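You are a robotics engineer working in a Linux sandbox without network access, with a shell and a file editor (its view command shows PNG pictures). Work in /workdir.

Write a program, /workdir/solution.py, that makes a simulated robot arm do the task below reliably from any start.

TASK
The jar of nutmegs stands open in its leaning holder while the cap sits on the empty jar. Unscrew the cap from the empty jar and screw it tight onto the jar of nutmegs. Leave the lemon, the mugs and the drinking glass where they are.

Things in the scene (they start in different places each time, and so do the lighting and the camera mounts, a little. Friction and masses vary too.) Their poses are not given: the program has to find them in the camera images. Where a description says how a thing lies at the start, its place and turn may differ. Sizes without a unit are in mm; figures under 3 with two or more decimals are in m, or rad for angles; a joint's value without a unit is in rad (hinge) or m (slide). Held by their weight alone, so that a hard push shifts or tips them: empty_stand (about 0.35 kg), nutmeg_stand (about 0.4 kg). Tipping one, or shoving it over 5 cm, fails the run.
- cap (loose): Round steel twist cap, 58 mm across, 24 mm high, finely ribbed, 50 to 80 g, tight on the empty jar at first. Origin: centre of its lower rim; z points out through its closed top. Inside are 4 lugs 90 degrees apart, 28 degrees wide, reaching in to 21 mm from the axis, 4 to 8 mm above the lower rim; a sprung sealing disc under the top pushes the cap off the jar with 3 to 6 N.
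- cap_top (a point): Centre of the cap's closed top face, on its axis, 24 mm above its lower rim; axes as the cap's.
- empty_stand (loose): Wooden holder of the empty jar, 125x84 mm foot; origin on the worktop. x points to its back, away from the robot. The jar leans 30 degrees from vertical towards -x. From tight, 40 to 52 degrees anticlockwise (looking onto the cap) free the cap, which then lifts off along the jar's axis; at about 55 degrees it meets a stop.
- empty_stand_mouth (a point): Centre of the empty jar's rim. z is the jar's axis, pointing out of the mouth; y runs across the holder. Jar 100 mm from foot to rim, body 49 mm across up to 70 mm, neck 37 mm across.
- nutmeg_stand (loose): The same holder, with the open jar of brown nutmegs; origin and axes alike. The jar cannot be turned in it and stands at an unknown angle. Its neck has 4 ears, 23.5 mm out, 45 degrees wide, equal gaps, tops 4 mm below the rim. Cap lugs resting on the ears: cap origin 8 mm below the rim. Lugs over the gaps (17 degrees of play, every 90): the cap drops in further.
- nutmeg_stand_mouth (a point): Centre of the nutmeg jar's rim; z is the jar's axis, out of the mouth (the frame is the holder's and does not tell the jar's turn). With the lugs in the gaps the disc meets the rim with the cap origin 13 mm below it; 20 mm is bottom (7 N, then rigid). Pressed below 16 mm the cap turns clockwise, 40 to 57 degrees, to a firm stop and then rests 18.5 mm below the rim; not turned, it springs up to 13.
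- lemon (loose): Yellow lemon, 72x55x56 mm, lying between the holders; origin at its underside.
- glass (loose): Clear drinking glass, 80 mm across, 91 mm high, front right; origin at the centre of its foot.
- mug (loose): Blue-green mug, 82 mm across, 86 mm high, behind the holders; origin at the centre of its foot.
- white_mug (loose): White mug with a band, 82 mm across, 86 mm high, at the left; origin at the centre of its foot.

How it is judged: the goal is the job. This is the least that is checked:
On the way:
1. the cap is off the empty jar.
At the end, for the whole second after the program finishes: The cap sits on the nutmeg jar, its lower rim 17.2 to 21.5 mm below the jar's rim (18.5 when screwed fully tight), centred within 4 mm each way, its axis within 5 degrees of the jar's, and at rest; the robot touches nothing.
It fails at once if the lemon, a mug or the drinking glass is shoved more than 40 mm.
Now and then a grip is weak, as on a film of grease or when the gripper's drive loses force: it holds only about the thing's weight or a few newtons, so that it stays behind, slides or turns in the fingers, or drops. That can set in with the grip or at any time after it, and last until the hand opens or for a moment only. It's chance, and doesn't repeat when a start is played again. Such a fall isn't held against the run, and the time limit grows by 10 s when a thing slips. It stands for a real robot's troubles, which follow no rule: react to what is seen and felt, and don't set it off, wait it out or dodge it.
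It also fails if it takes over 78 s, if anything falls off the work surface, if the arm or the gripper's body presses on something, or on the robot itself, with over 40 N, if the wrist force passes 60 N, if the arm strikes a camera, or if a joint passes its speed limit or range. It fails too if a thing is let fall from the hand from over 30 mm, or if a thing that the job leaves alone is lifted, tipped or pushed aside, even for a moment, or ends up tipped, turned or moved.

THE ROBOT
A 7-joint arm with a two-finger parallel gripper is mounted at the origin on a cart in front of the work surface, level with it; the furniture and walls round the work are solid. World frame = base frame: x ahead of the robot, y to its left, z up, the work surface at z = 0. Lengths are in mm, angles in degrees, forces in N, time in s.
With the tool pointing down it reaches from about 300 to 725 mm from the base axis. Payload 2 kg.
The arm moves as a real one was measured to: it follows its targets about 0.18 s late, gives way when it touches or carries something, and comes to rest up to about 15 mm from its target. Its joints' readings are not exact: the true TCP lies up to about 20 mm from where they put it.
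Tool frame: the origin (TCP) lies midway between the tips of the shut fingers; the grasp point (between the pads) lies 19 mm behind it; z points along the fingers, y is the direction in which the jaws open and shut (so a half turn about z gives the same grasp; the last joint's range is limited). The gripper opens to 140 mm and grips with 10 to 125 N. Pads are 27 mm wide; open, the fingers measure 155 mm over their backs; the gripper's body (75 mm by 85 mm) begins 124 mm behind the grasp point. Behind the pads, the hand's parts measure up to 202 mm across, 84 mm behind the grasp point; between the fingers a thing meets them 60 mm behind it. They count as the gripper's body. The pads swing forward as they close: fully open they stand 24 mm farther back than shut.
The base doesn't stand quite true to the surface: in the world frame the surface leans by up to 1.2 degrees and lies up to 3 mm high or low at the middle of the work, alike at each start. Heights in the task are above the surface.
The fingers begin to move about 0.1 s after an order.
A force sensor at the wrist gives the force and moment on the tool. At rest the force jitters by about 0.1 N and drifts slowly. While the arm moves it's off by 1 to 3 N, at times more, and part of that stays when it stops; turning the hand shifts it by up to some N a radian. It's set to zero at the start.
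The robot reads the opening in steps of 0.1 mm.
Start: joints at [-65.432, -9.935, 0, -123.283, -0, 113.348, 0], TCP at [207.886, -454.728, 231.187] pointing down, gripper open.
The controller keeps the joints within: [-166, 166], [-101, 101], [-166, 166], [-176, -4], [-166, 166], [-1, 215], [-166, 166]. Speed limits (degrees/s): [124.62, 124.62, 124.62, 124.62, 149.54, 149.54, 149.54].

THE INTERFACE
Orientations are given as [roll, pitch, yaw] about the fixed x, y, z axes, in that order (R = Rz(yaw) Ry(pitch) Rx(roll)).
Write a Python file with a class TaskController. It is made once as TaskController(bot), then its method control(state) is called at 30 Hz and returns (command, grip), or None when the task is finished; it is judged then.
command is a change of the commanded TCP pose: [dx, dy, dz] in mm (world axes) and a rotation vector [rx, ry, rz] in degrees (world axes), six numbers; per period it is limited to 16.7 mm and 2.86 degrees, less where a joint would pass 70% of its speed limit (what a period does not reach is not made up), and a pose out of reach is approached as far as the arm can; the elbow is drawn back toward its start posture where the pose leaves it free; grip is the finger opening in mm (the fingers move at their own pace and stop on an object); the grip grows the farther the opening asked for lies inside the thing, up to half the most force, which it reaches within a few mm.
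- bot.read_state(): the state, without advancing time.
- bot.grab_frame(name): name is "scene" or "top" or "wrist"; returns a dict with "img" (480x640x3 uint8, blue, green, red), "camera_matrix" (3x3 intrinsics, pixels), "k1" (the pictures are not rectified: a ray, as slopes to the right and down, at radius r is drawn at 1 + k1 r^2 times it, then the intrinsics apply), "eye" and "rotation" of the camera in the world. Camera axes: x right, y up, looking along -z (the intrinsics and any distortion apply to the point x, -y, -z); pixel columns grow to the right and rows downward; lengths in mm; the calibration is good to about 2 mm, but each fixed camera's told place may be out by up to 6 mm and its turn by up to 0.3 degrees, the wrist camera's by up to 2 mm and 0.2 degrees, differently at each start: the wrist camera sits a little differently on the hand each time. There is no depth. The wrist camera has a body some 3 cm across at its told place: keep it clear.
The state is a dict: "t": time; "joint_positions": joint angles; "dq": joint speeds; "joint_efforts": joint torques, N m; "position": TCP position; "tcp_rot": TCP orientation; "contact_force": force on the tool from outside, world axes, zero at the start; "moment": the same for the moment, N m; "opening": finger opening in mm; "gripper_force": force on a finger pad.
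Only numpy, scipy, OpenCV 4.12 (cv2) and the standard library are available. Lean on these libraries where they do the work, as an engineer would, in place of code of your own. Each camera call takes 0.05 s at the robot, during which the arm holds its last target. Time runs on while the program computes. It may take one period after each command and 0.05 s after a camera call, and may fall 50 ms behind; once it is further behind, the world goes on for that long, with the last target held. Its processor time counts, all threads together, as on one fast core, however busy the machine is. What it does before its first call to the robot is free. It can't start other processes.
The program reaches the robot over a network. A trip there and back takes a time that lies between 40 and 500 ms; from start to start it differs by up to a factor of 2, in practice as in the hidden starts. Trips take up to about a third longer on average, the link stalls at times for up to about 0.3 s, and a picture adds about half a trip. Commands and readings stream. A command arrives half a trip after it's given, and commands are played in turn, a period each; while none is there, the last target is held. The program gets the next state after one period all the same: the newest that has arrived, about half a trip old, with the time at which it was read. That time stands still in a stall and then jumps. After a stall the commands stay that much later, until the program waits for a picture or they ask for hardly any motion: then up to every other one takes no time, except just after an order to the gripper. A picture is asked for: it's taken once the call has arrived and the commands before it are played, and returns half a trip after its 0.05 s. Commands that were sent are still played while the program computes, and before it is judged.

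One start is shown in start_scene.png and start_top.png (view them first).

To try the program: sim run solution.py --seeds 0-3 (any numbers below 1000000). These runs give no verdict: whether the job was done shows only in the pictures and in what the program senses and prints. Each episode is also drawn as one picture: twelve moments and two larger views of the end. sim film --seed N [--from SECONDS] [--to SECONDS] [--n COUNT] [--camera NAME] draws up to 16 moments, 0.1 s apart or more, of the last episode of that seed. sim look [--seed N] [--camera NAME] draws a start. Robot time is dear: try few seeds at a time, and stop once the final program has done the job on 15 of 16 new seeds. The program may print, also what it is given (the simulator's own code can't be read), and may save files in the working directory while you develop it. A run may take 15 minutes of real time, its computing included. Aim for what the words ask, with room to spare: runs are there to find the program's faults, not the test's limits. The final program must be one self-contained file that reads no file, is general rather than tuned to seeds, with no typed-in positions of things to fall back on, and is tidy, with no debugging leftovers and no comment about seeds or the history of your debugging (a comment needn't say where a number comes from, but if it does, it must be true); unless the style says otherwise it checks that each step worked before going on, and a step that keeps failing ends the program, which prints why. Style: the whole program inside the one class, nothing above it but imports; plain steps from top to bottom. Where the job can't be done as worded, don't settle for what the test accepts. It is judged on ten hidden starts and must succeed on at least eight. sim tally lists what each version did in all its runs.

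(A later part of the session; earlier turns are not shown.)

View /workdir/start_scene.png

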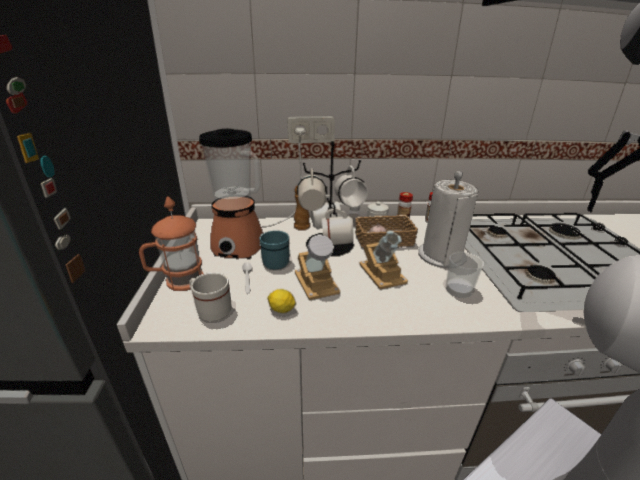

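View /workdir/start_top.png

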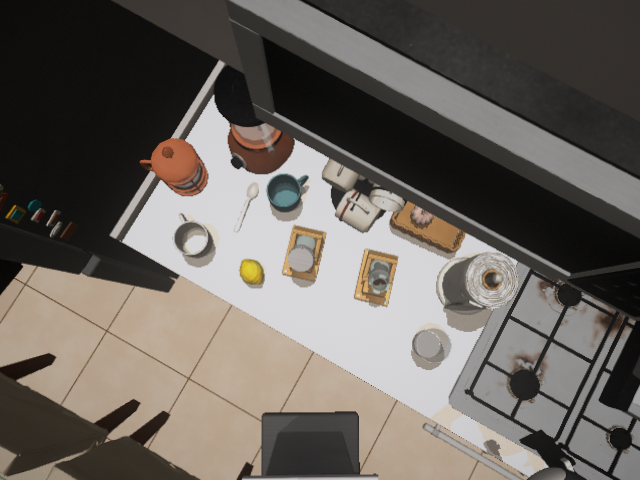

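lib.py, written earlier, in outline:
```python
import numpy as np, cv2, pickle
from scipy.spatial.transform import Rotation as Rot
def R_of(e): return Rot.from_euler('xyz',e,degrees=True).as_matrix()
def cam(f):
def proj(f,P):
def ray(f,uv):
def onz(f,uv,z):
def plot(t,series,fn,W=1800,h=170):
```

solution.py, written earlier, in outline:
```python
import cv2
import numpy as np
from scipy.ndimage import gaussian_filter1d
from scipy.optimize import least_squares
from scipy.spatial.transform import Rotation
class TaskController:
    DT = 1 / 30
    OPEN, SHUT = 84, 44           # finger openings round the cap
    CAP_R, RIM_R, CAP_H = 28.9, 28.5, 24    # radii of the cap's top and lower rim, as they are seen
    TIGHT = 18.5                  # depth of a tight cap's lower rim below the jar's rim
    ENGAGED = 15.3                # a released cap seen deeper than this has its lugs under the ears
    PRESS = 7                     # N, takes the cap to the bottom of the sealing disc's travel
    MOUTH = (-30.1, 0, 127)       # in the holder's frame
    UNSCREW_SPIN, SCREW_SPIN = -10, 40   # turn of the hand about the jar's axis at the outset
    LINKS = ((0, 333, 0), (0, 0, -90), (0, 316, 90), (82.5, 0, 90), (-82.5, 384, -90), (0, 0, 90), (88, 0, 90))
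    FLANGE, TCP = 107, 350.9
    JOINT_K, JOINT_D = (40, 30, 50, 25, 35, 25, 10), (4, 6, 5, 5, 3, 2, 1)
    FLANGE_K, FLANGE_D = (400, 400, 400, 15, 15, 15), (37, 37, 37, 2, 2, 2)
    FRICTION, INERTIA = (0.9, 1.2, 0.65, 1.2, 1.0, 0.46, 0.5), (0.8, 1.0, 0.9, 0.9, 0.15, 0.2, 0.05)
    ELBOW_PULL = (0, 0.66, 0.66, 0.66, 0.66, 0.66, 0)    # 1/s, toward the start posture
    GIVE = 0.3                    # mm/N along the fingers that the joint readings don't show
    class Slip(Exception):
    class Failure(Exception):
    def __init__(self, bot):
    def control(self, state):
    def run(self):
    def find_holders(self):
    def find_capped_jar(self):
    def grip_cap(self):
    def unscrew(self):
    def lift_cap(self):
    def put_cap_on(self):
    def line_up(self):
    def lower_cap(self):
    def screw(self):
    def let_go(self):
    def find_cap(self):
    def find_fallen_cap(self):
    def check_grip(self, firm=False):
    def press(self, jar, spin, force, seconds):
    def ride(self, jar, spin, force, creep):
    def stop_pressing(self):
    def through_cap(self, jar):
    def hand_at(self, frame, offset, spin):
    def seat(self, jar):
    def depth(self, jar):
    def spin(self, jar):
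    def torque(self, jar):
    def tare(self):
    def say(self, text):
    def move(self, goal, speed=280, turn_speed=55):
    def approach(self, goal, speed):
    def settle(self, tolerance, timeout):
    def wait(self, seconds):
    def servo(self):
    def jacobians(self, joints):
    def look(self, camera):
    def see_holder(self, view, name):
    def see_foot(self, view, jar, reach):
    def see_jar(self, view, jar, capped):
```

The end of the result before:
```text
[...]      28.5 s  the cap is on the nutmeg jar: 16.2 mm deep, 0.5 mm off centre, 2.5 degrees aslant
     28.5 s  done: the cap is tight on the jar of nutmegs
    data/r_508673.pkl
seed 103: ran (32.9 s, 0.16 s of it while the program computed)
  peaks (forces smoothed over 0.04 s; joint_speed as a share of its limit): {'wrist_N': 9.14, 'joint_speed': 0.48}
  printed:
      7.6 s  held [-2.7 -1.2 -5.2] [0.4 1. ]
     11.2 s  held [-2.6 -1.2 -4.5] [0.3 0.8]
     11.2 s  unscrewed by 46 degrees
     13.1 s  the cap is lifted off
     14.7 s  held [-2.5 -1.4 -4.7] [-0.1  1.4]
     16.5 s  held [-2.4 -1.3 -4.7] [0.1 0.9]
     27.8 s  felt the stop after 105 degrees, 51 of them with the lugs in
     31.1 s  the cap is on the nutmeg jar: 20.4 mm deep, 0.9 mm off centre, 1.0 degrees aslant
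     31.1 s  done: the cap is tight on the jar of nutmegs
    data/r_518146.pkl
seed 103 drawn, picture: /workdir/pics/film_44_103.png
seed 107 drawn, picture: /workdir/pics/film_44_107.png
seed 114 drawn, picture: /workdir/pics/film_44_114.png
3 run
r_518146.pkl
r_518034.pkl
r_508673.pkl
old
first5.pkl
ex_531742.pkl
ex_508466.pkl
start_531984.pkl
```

```bash
cd /workdir && python3 pl.py data/r_518034.pkl 16 29 && cp p.png p1.png; python3 pl.py data/r_518146.pkl 16 30; python3 -c "
import pickle,numpy as np
for f in ('518034','518146','508673'):
  L=pickle.load(open('data/r_%s.pkl'%f,'rb'))[0];print([np.round(l['joint_positions']).tolist() for l in L if 22<l['t']<22.04], max(l['pf'] for l in L))
"
```

View /workdir/p1.png

View /workdir/pics/film_44_114.png

```text
[[-22.0, 1.0, -5.0, -137.0, 48.0, 155.0, -83.0]] 10.049864044851855
[[5.0, -14.0, -26.0, -155.0, 38.0, 168.0, -90.0]] 10.834424982847747
[[-2.0, -2.0, 8.0, -150.0, -18.0, 178.0, 16.0]] 9.77255211801024
```

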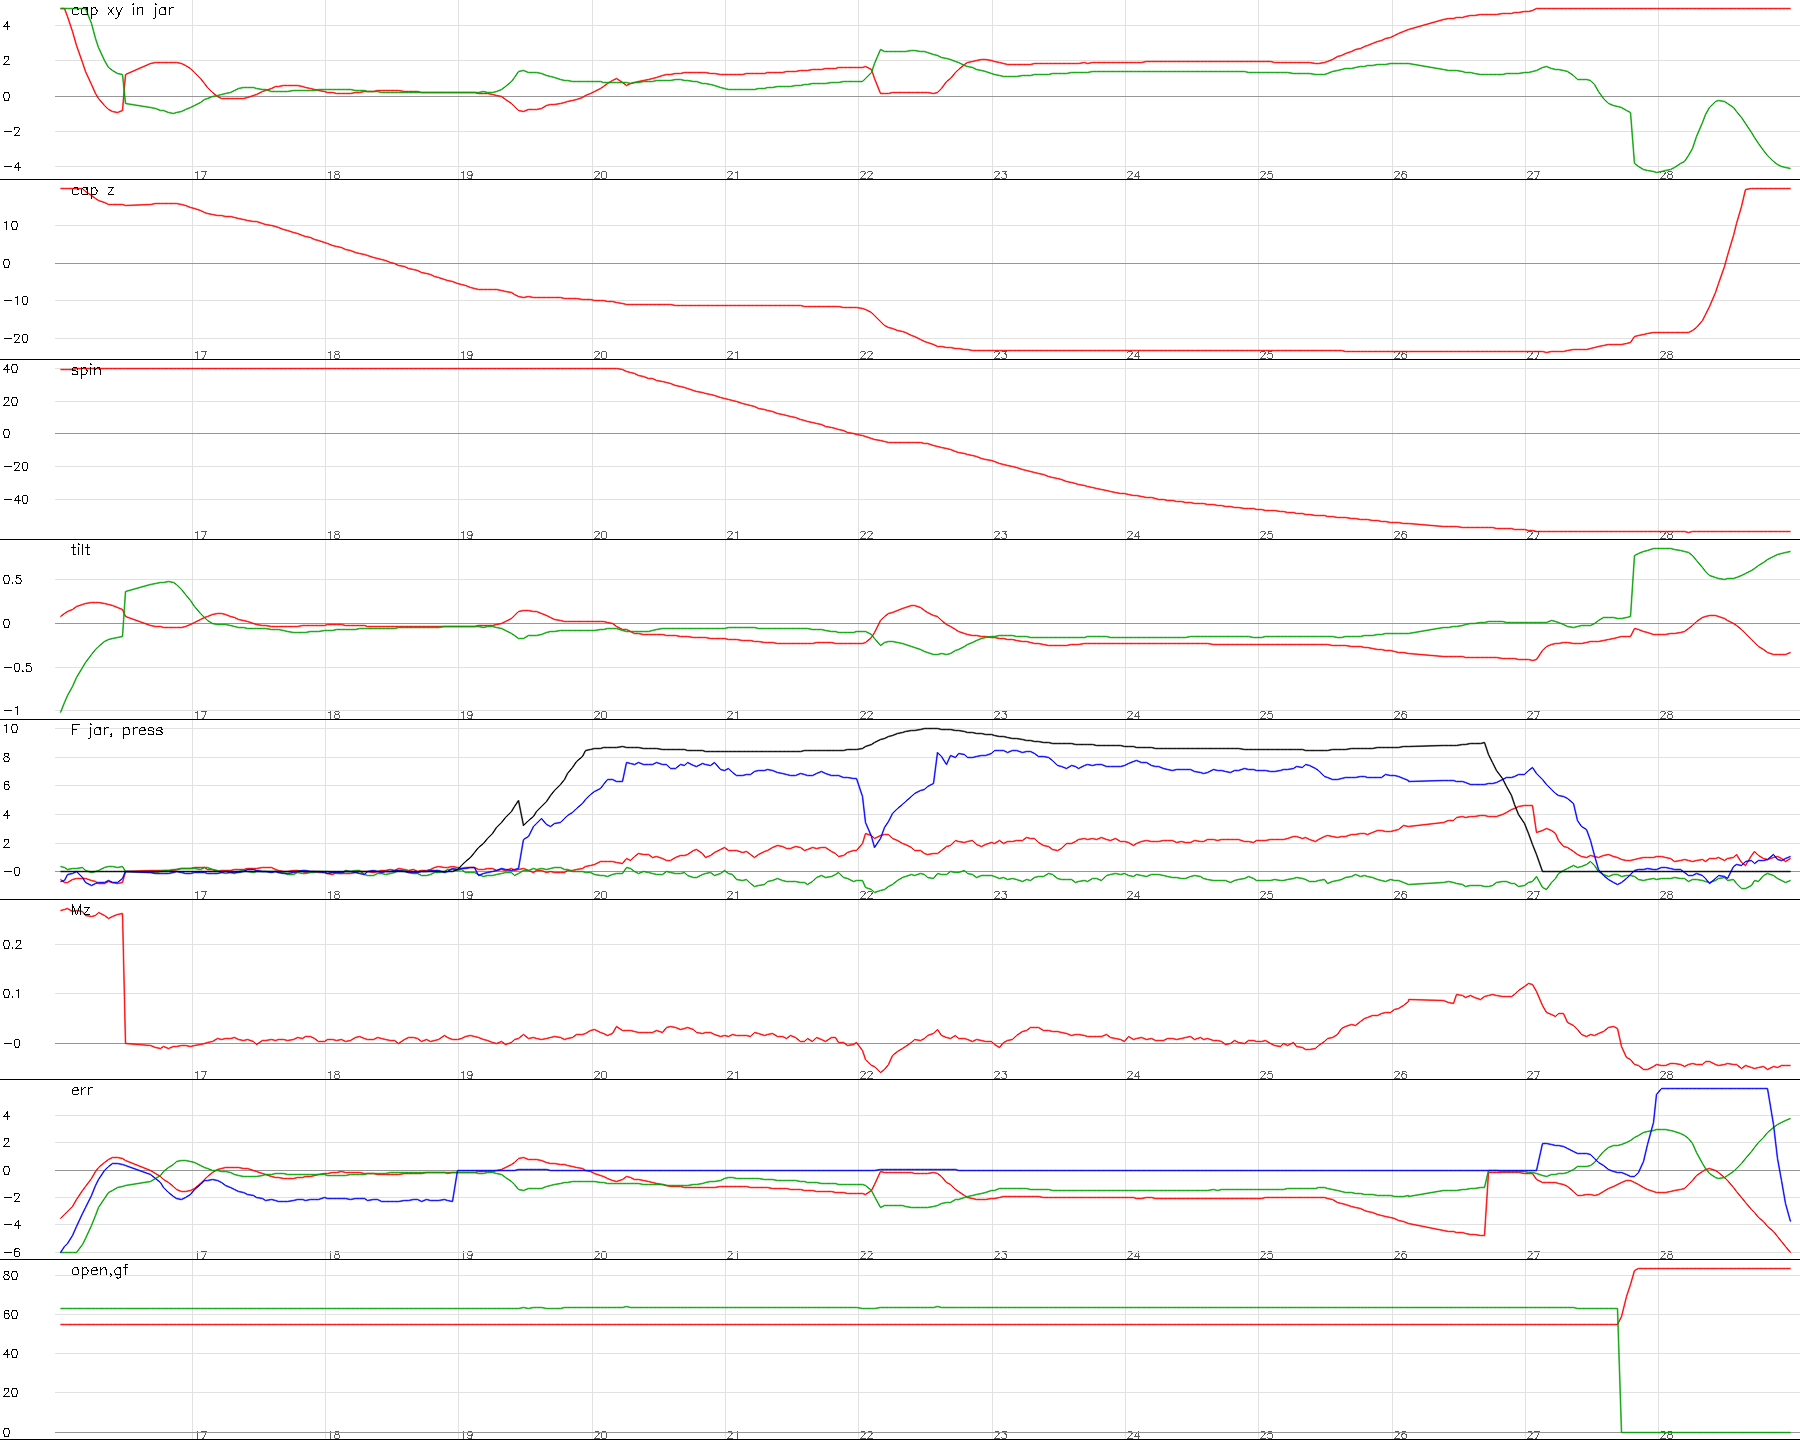

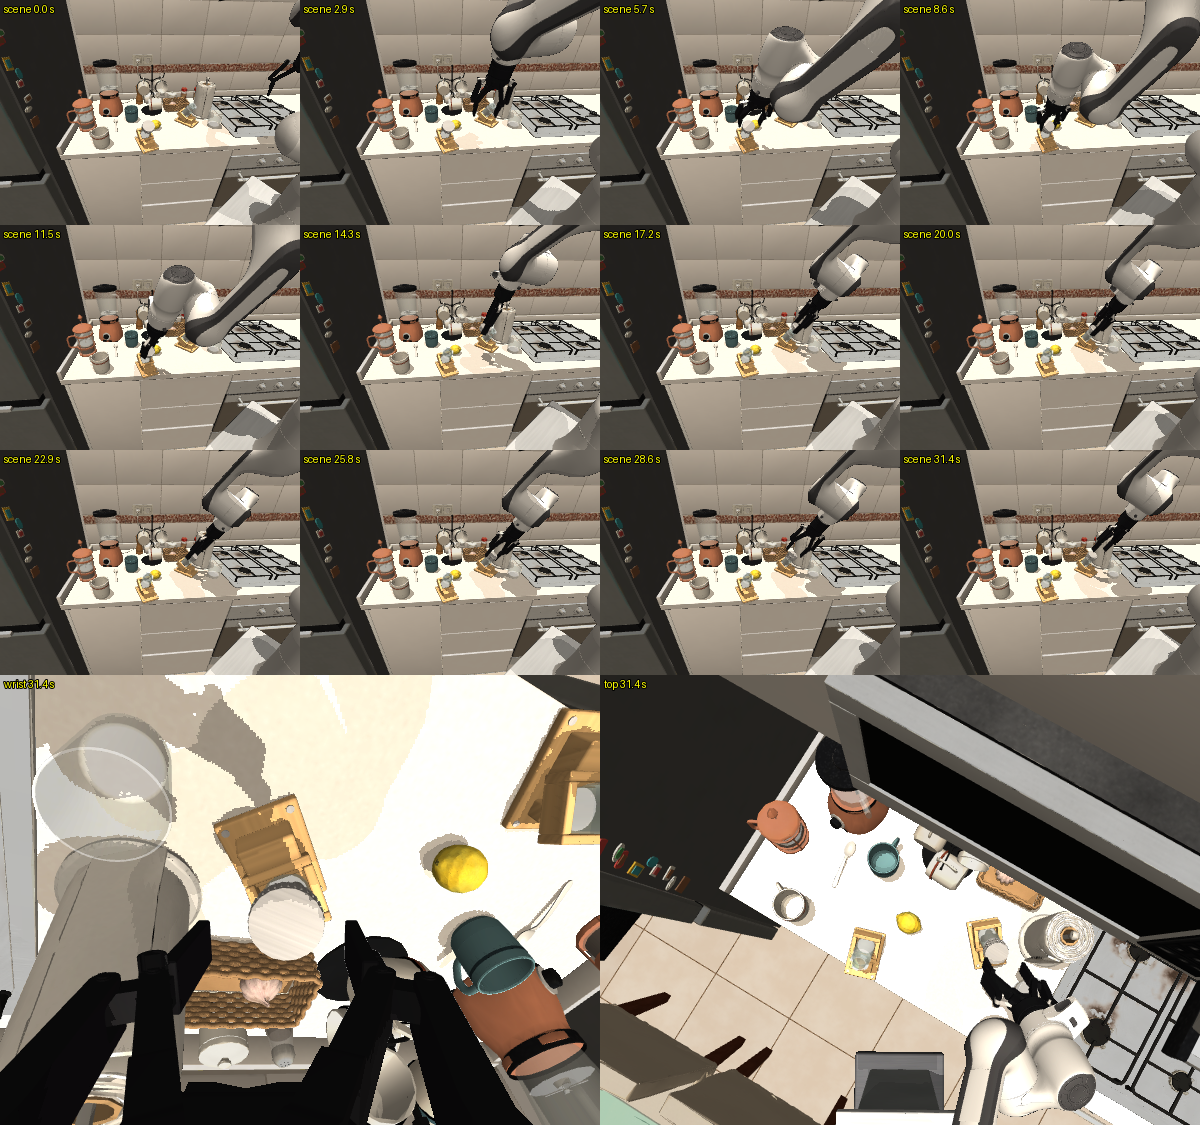

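```bash
cd /workdir && cat > t19.py <<'E'
from lib import *
from solution import TaskController as C
L,V,F=pickle.load(open('data/r_518034.pkl','rb'));v=V[0];print(v['eye'],v['name'])
im=v['img'].copy()
for z,col in ((400,(0,255,0)),(500,(0,0,255)),(600,(255,0,0))):
  for x in (600,650,700,750):
    P=C.project(v,np.c_[np.full(30,x),np.linspace(-300,300,30),np.full(30,z)])
    for p in P: cv2.circle(im,tuple(p.round().astype(int)),1,col,-1)
    cv2.putText(im,str(x),tuple(P[{400:25,500:15,600:8}[z]].round().astype(int)),0,.35,col,1)
cv2.imwrite('c.png',cv2.resize(im,None,fx=2,fy=2))
print(np.linalg.inv(L[0]['hand'])@V[1]['pose'])
for l in L[330:440:8]: print(round(l['t'],1),l['hand'][:3,3].round(),round(180-C.tilt(l['hand'])),C.apply(l['hand'],(0,0,-351)).round())
E
python3 t19.py
```

View /workdir/c.png

```text
[ 518.03470016   11.56101751 1423.61146738] top
[[-2.49077880e-04  9.71982316e-01  2.35053857e-01 -7.81752779e+01]
 [-9.99999808e-01 -3.75350279e-04  4.92465866e-04 -1.40979661e+01]
 [ 5.66895643e-04 -2.35053689e-01  9.71982223e-01 -2.23454637e+02]
 [ 0.00000000e+00  0.00000000e+00  0.00000000e+00  1.00000000e+00]]
12.0 [533. 108. 139.] 32 [352. 151. 437.]
12.3 [527. 109. 150.] 32 [346. 152. 448.]
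12.6 [523. 111. 157.] 32 [342. 153. 455.]
12.8 [521. 111. 159.] 32 [340. 153. 457.]
13.1 [519. 106. 158.] 30 [346. 143. 461.]
13.4 [522.  76. 162.] 26 [370. 104. 478.]
13.6 [524.  37. 166.] 21 [398.  55. 493.]
13.9 [527. -16. 169.] 17 [423. -10. 504.]
14.2 [532. -81. 175.] 18 [427. -89. 510.]
14.4 [ 534. -153.  180.] 23 [ 399. -181.  503.]
14.7 [ 537. -188.  182.] 29 [ 375. -232.  490.]
14.9 [ 543. -203.  180.] 30 [ 373. -248.  484.]
15.4 [ 548. -204.  181.] 30 [ 376. -250.  484.]
15.7 [ 548. -211.  174.] 30 [ 376. -254.  477.]
```

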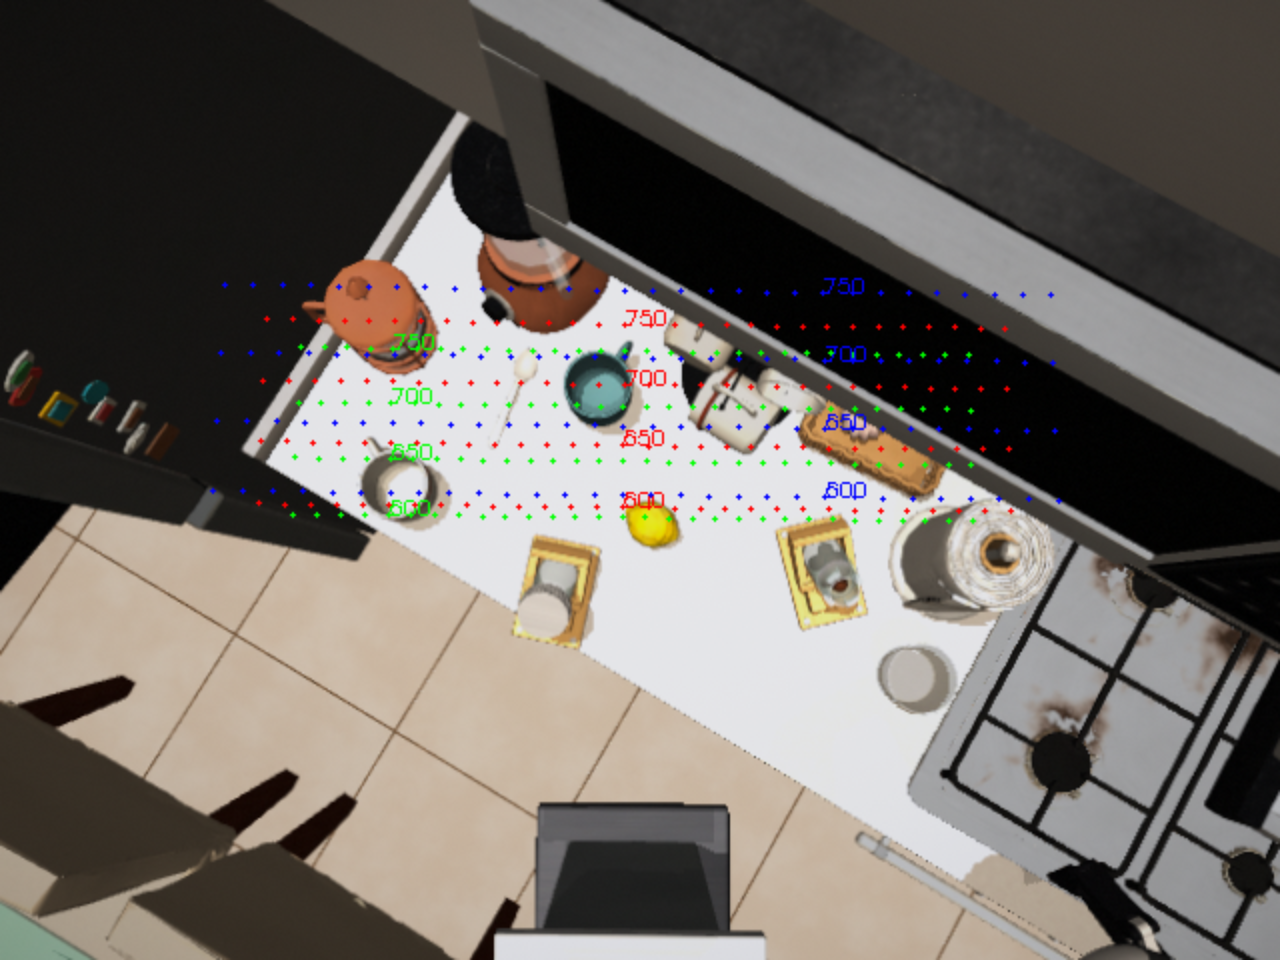

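```bash
cd /workdir && cp solution.py v17.py && sim run solution.py --seeds 200-207
```

```text
seed 200: ran (31.6 s, 0.19 s of it while the program computed)
  peaks (forces smoothed over 0.04 s; joint_speed as a share of its limit): {'wrist_N': 8.99, 'joint_speed': 0.69}
  printed:
     10.5 s  unscrewed by 48 degrees
     12.4 s  the cap is lifted off
     26.7 s  felt the stop after 111 degrees, 51 of them with the lugs in
     29.9 s  the cap is on the nutmeg jar: 16.8 mm deep, 1.3 mm off centre, 0.9 degrees aslant
     29.9 s  done: the cap is tight on the jar of nutmegs
seed 201: ran (36.27 s, 0.16 s of it while the program computed)
  peaks (forces smoothed over 0.04 s; joint_speed as a share of its limit): {'wrist_N': 7.38, 'joint_speed': 0.52}
  printed:
      6.2 s  the grip is weak; looking for the cap to try again
      8.2 s  the cap is on the empty jar: 15.3 mm deep, 0.3 mm off centre, 1.0 degrees aslant
     15.0 s  unscrewed by 42 degrees
     17.0 s  the cap is lifted off
     31.7 s  felt the stop after 110 degrees, 51 of them with the lugs in
     34.8 s  the cap is on the nutmeg jar: 17.5 mm deep, 0.2 mm off centre, 2.0 degrees aslant
     34.8 s  done: the cap is tight on the jar of nutmegs
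seed 202: ran (30.62 s, 0.2 s of it while the program computed)
  peaks (forces smoothed over 0.04 s; joint_speed as a share of its limit): {'wrist_N': 8.16, 'joint_speed': 0.61}
  printed:
     11.5 s  unscrewed by 46 degrees
     13.5 s  the cap is lifted off
     25.9 s  felt the stop after 72 degrees, 52 of them with the lugs in
     28.9 s  the cap is on the nutmeg jar: 18.7 mm deep, 0.8 mm off centre, 1.2 degrees aslant
     28.9 s  done: the cap is tight on the jar of nutmegs
seed 203: ran (33.25 s, 0.15 s of it while the program computed)
  peaks (forces smoothed over 0.04 s; joint_speed as a share of its limit): {'wrist_N': 8.86, 'joint_speed': 0.53}
  printed:
     11.9 s  unscrewed by 46 degrees
     13.8 s  the cap is lifted off
     28.4 s  felt the stop after 116 degrees, 51 of them with the lugs in
     31.6 s  the cap is on the nutmeg jar: 19.3 mm deep, 0.1 mm off centre, 1.2 degrees aslant
     31.6 s  done: the cap is tight on the jar of nutmegs
seed 204: ran (36.43 s, 0.24 s of it while the program computed)
  peaks (forces smoothed over 0.04 s; joint_speed as a share of its limit): {'wrist_N': 8.04, 'joint_speed': 0.45}
  printed:
      7.9 s  the grip is weak; looking for the cap to try again
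      9.9 s  the cap is on the empty jar: 20.4 mm deep, 2.4 mm off centre, 1.5 degrees aslant
     17.3 s  unscrewed by 41 degrees
     19.2 s  the cap is lifted off
     32.2 s  felt the stop after 92 degrees, 51 of them with the lugs in
     34.9 s  the cap is on the nutmeg jar: 19.1 mm deep, 0.5 mm off centre, 2.0 degrees aslant
     34.9 s  done: the cap is tight on the jar of nutmegs
seed 205: ran (32.42 s, 0.12 s of it while the program computed)
  peaks (forces smoothed over 0.04 s; joint_speed as a share of its limit): {'wrist_N': 8.57, 'joint_speed': 0.51}
  printed:
     11.3 s  unscrewed by 47 degrees
     13.2 s  the cap is lifted off
     27.6 s  felt the stop after 115 degrees, 53 of them with the lugs in
     30.7 s  the cap is on the nutmeg jar: 17.4 mm deep, 1.7 mm off centre, 0.7 degrees aslant
     30.7 s  done: the cap is tight on the jar of nutmegs
seed 206: ran (29.35 s, 0.17 s of it while the program computed)
  peaks (forces smoothed over 0.04 s; joint_speed as a share of its limit): {'wrist_N': 7.87, 'joint_speed': 0.46}
  printed:
      9.6 s  unscrewed by 45 degrees
     11.4 s  the cap is lifted off
     24.9 s  felt the stop after 92 degrees, 49 of them with the lugs in
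     27.8 s  the cap is on the nutmeg jar: 20.5 mm deep, 0.4 mm off centre, 1.3 degrees aslant
     27.8 s  done: the cap is tight on the jar of nutmegs
seed 207: ran (27.47 s, 0.18 s of it while the program computed)
  peaks (forces smoothed over 0.04 s; joint_speed as a share of its limit): {'wrist_N': 8.67, 'joint_speed': 0.27}
  printed:
     10.1 s  unscrewed by 43 degrees
     11.9 s  the cap is lifted off
     23.3 s  felt the stop after 55 degrees, 50 of them with the lugs in
     25.9 s  the cap is on the nutmeg jar: 18.4 mm deep, 1.0 mm off centre, 1.1 degrees aslant
     25.9 s  done: the cap is tight on the jar of nutmegs
seed 200 drawn, picture: /workdir/pics/film_52_200.png
seed 201 drawn, picture: /workdir/pics/film_52_201.png
seed 202 drawn, picture: /workdir/pics/film_52_202.png
seed 203 drawn, picture: /workdir/pics/film_52_203.png
seed 204 drawn, picture: /workdir/pics/film_52_204.png
seed 205 drawn, picture: /workdir/pics/film_52_205.png
seed 206 drawn, picture: /workdir/pics/film_52_206.png
seed 207 drawn, picture: /workdir/pics/film_52_207.png
8 run
```

```bash
cd /workdir && sim run solution.py --seeds 208-215; sim tally | tail -30
```

```text
seed 208: ran (30.97 s, 0.26 s of it while the program computed)
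  peaks (forces smoothed over 0.04 s; joint_speed as a share of its limit): {'wrist_N': 7.94, 'joint_speed': 0.7}
  printed:
     12.3 s  unscrewed by 50 degrees
     14.3 s  the cap is lifted off
     26.5 s  felt the stop after 79 degrees, 50 of them with the lugs in
     29.3 s  the cap is on the nutmeg jar: 19.0 mm deep, 0.6 mm off centre, 2.2 degrees aslant
     29.3 s  done: the cap is tight on the jar of nutmegs
seed 209: ran (29.51 s, 0.16 s of it while the program computed)
  peaks (forces smoothed over 0.04 s; joint_speed as a share of its limit): {'wrist_N': 8.19, 'joint_speed': 0.29}
  printed:
     11.4 s  unscrewed by 46 degrees
     13.3 s  the cap is lifted off
     25.0 s  felt the stop after 74 degrees, 51 of them with the lugs in
     27.9 s  the cap is on the nutmeg jar: 17.1 mm deep, 0.4 mm off centre, 1.3 degrees aslant
     27.9 s  done: the cap is tight on the jar of nutmegs
seed 210: ran (31.77 s, 0.23 s of it while the program computed)
  peaks (forces smoothed over 0.04 s; joint_speed as a share of its limit): {'wrist_N': 8.4, 'joint_speed': 0.42}
  printed:
     11.8 s  unscrewed by 47 degrees
     13.6 s  the cap is lifted off
     27.2 s  felt the stop after 104 degrees, 50 of them with the lugs in
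     30.2 s  the cap is on the nutmeg jar: 19.0 mm deep, 0.9 mm off centre, 1.1 degrees aslant
     30.2 s  done: the cap is tight on the jar of nutmegs
seed 211: ran (34.25 s, 0.22 s of it while the program computed)
  peaks (forces smoothed over 0.04 s; joint_speed as a share of its limit): {'wrist_N': 8.59, 'joint_speed': 0.68}
  printed:
      7.9 s  the grip is weak; looking for the cap to try again
      9.9 s  the cap is on the empty jar: 18.4 mm deep, 0.5 mm off centre, 0.7 degrees aslant
     17.6 s  unscrewed by 45 degrees
     19.4 s  the cap is lifted off
     30.1 s  felt the stop after 48 degrees, 44 of them with the lugs in
     32.8 s  the cap is on the nutmeg jar: 19.7 mm deep, 1.4 mm off centre, 1.5 degrees aslant
     32.8 s  done: the cap is tight on the jar of nutmegs
seed 212: ran (30.33 s, 0.13 s of it while the program computed)
  peaks (forces smoothed over 0.04 s; joint_speed as a share of its limit): {'wrist_N': 8.98, 'joint_speed': 0.45}
  printed:
     11.5 s  unscrewed by 47 degrees
     13.4 s  the cap is lifted off
     26.2 s  felt the stop after 53 degrees, 49 of them with the lugs in
     28.8 s  the cap is on the nutmeg jar: 21.1 mm deep, 0.9 mm off centre, 0.9 degrees aslant
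     28.8 s  done: the cap is tight on the jar of nutmegs
seed 213: ran (35.06 s, 0.23 s of it while the program computed)
  peaks (forces smoothed over 0.04 s; joint_speed as a share of its limit): {'wrist_N': 8.02, 'joint_speed': 0.47}
  printed:
      8.1 s  the grip is weak; looking for the cap to try again
     10.1 s  the cap is on the empty jar: 17.5 mm deep, 0.6 mm off centre, 0.4 degrees aslant
     17.4 s  unscrewed by 48 degrees
     19.4 s  the cap is lifted off
     31.0 s  felt the stop after 75 degrees, 51 of them with the lugs in
     33.5 s  the cap is on the nutmeg jar: 18.0 mm deep, 1.0 mm off centre, 1.4 degrees aslant
     33.5 s  done: the cap is tight on the jar of nutmegs
seed 214: ran (32.87 s, 0.12 s of it while the program computed)
  peaks (forces smoothed over 0.04 s; joint_speed as a share of its limit): {'wrist_N': 8.78, 'joint_speed': 0.44}
  printed:
      9.8 s  unscrewed by 45 degrees
     11.7 s  the cap is lifted off
     27.8 s  felt the stop after 129 degrees, 50 of them with the lugs in
     31.3 s  the cap is on the nutmeg jar: 17.0 mm deep, 1.2 mm off centre, 2.1 degrees aslant
     31.3 s  done: the cap is tight on the jar of nutmegs
seed 215: ran (32.77 s, 0.12 s of it while the program computed)
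  peaks (forces smoothed over 0.04 s; joint_speed as a share of its limit): {'wrist_N': 9.49, 'joint_speed': 0.52}
  printed:
     10.7 s  unscrewed by 49 degrees
     12.5 s  the cap is lifted off
     27.6 s  felt the stop after 133 degrees, 49 of them with the lugs in
     31.1 s  the cap is on the nutmeg jar: 20.1 mm deep, 0.6 mm off centre, 1.0 degrees aslant
     31.1 s  done: the cap is tight on the jar of nutmegs
seed 208 drawn, picture: /workdir/pics/film_60_208.png
seed 209 drawn, picture: /workdir/pics/film_60_209.png
seed 210 drawn, picture: /workdir/pics/film_60_210.png
seed 211 drawn, picture: /workdir/pics/film_60_211.png
seed 212 drawn, picture: /workdir/pics/film_60_212.png
seed 213 drawn, picture: /workdir/pics/film_60_213.png
seed 214 drawn, picture: /workdir/pics/film_60_214.png
seed 215 drawn, picture: /workdir/pics/film_60_215.png
8 run
versions 1-8: 15 runs
version 9, dev.py: 1 runs, on seeds 6; peak wrist force 21 N, highest fall 866 mm, largest shift of a thing to be left alone 0 mm
version 10, dev.py: 1 runs, on seeds 3; peak wrist force 11 N, highest fall 68 mm, largest shift of a thing to be left alone 10 mm
version 11, dev.py: 1 runs, on seeds 6; peak wrist force 4 N, highest fall 8 mm, largest shift of a thing to be left alone 0 mm
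version 12, dev.py: 1 runs, on seeds 10; peak wrist force 7 N, highest fall 0 mm, largest shift of a thing to be left alone 0 mm
version 13, dev.py: 1 runs, on seeds 3; peak wrist force 8 N, highest fall 0 mm, largest shift of a thing to be left alone 0 mm
version 14, dev.py: 1 runs, on seeds 6; peak wrist force 9 N, highest fall 5 mm, largest shift of a thing to be left alone 0 mm
version 15, dev.py: 1 runs, on seeds 10; peak wrist force 57 N, highest fall 916 mm, largest shift of a thing to be left alone 0 mm
version 16, solution.py: 16 runs, on seeds 100-115; peak wrist force 12 N, highest fall 63 mm, largest shift of a thing to be left alone 1 mm
version 17, dev.py: 2 runs, on seeds 107,114; peak wrist force 8 N, highest fall 0 mm, largest shift of a thing to be left alone 0 mm
version 18, dev.py: 1 runs, on seeds 107; peak wrist force 8 N, highest fall 0 mm, largest shift of a thing to be left alone 0 mm
version 19, dev.py: 3 runs, on seeds 103,107,114; peak wrist force 9 N, highest fall 0 mm, largest shift of a thing to be left alone 0 mm
version 20, solution.py as it stands: 16 runs, on seeds 200-215; peak wrist force 10 N, highest fall 0 mm, largest shift of a thing to be left alone 0 mm
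```

```bash
cd /workdir && python3 -c "
import cv2,glob,numpy as np
ims=[cv2.imread(sorted(glob.glob('pics/film_*_%d.png'%s))[-1])[675:,:600] for s in range(200,216)]
ims=[cv2.resize(i,(450,338)) for i in ims]
cv2.imwrite('ends.png',np.vstack([np.hstack(ims[i:i+4]) for i in range(0,16,4)]))"; cmp solution.py v17.py; grep -n -i "seed\|debug\|open(\|pickle" solution.py; head -8 solution.py; python3 -m pyflakes solution.py 2>&1 | head
```

View /workdir/ends.png

```text
import cv2
import numpy as np
from scipy.ndimage import gaussian_filter1d
from scipy.optimize import least_squares
from scipy.spatial.transform import Rotation


class TaskController:
```

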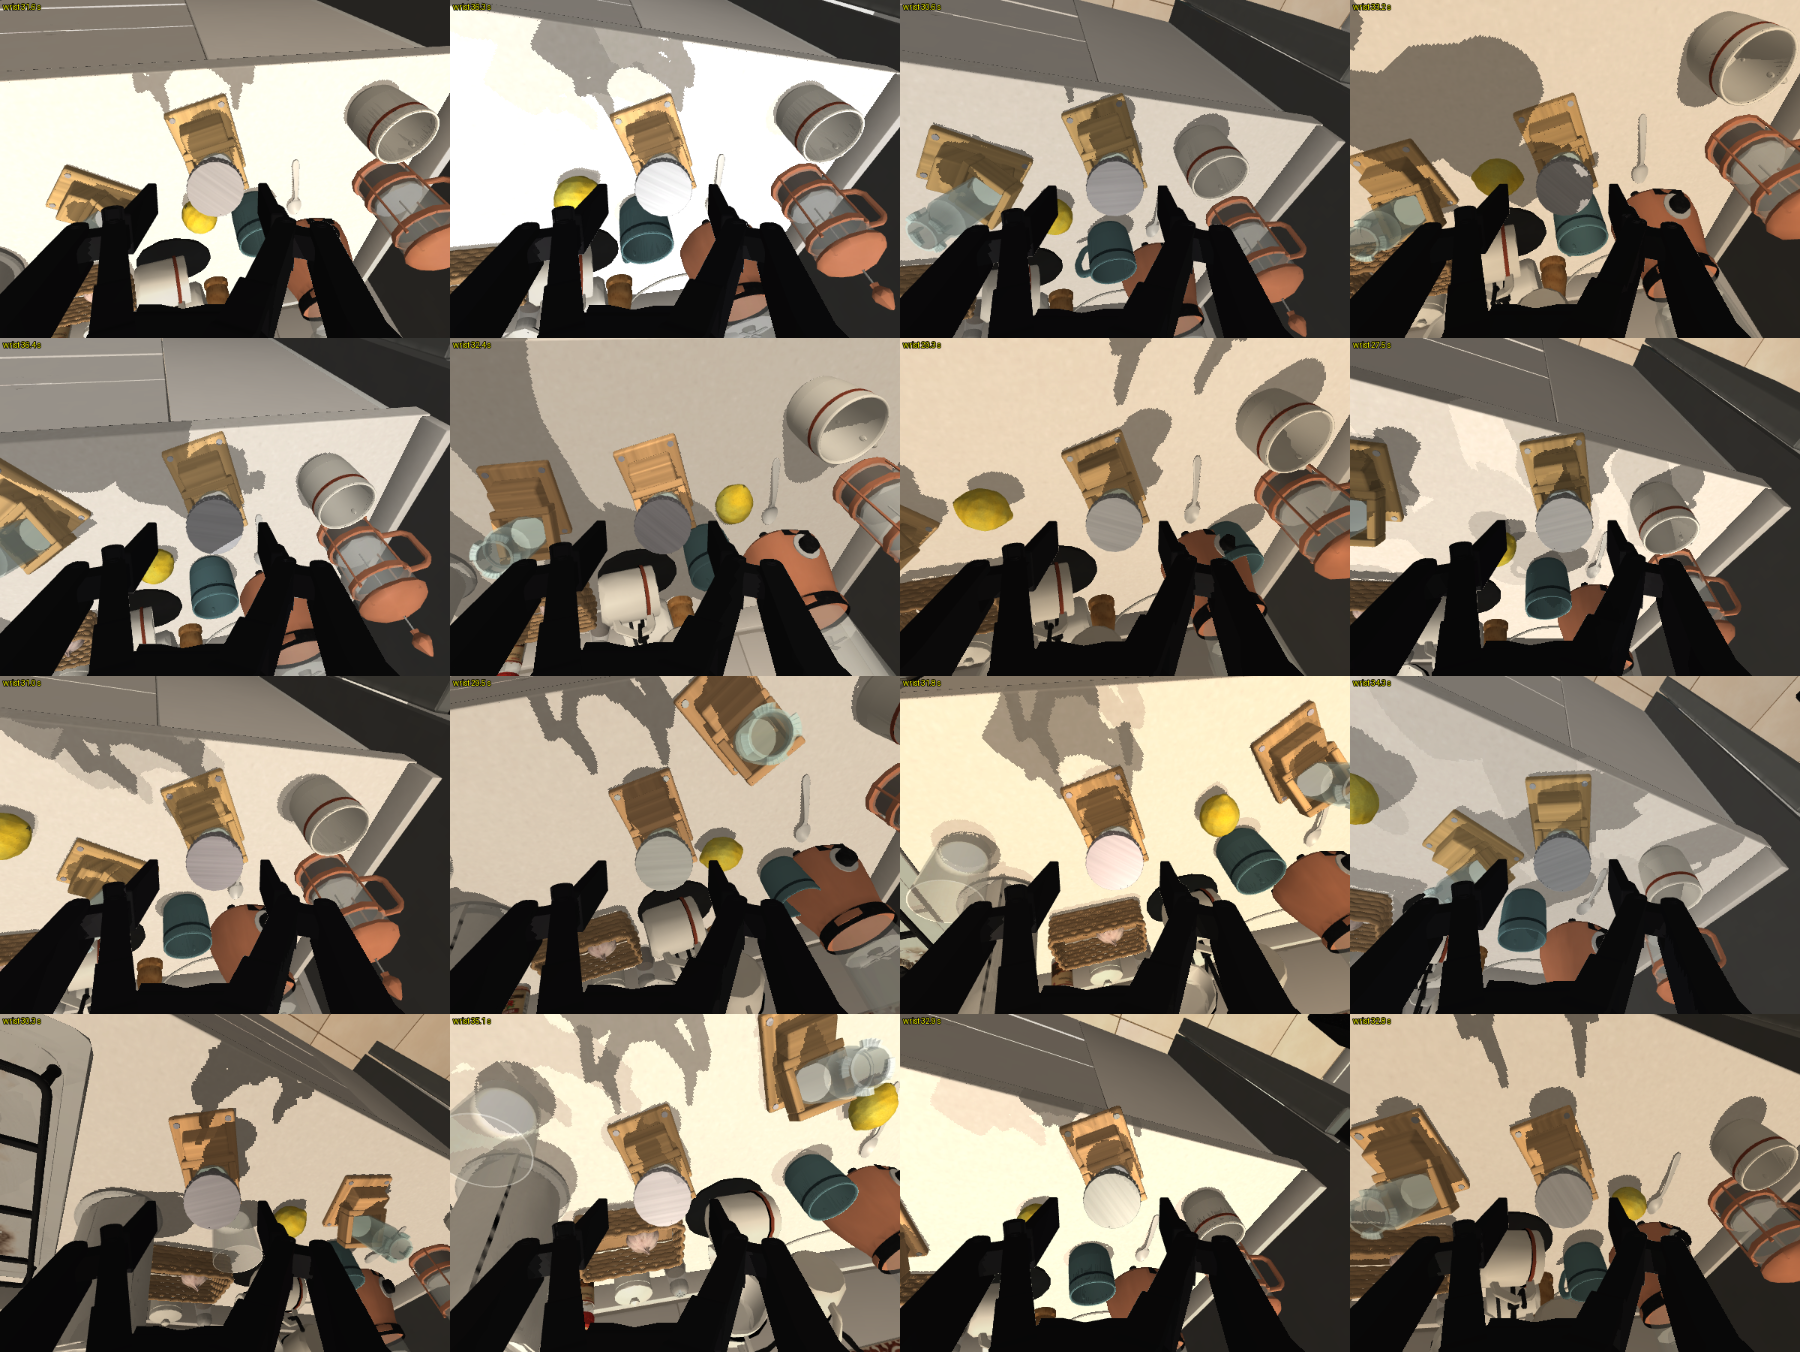

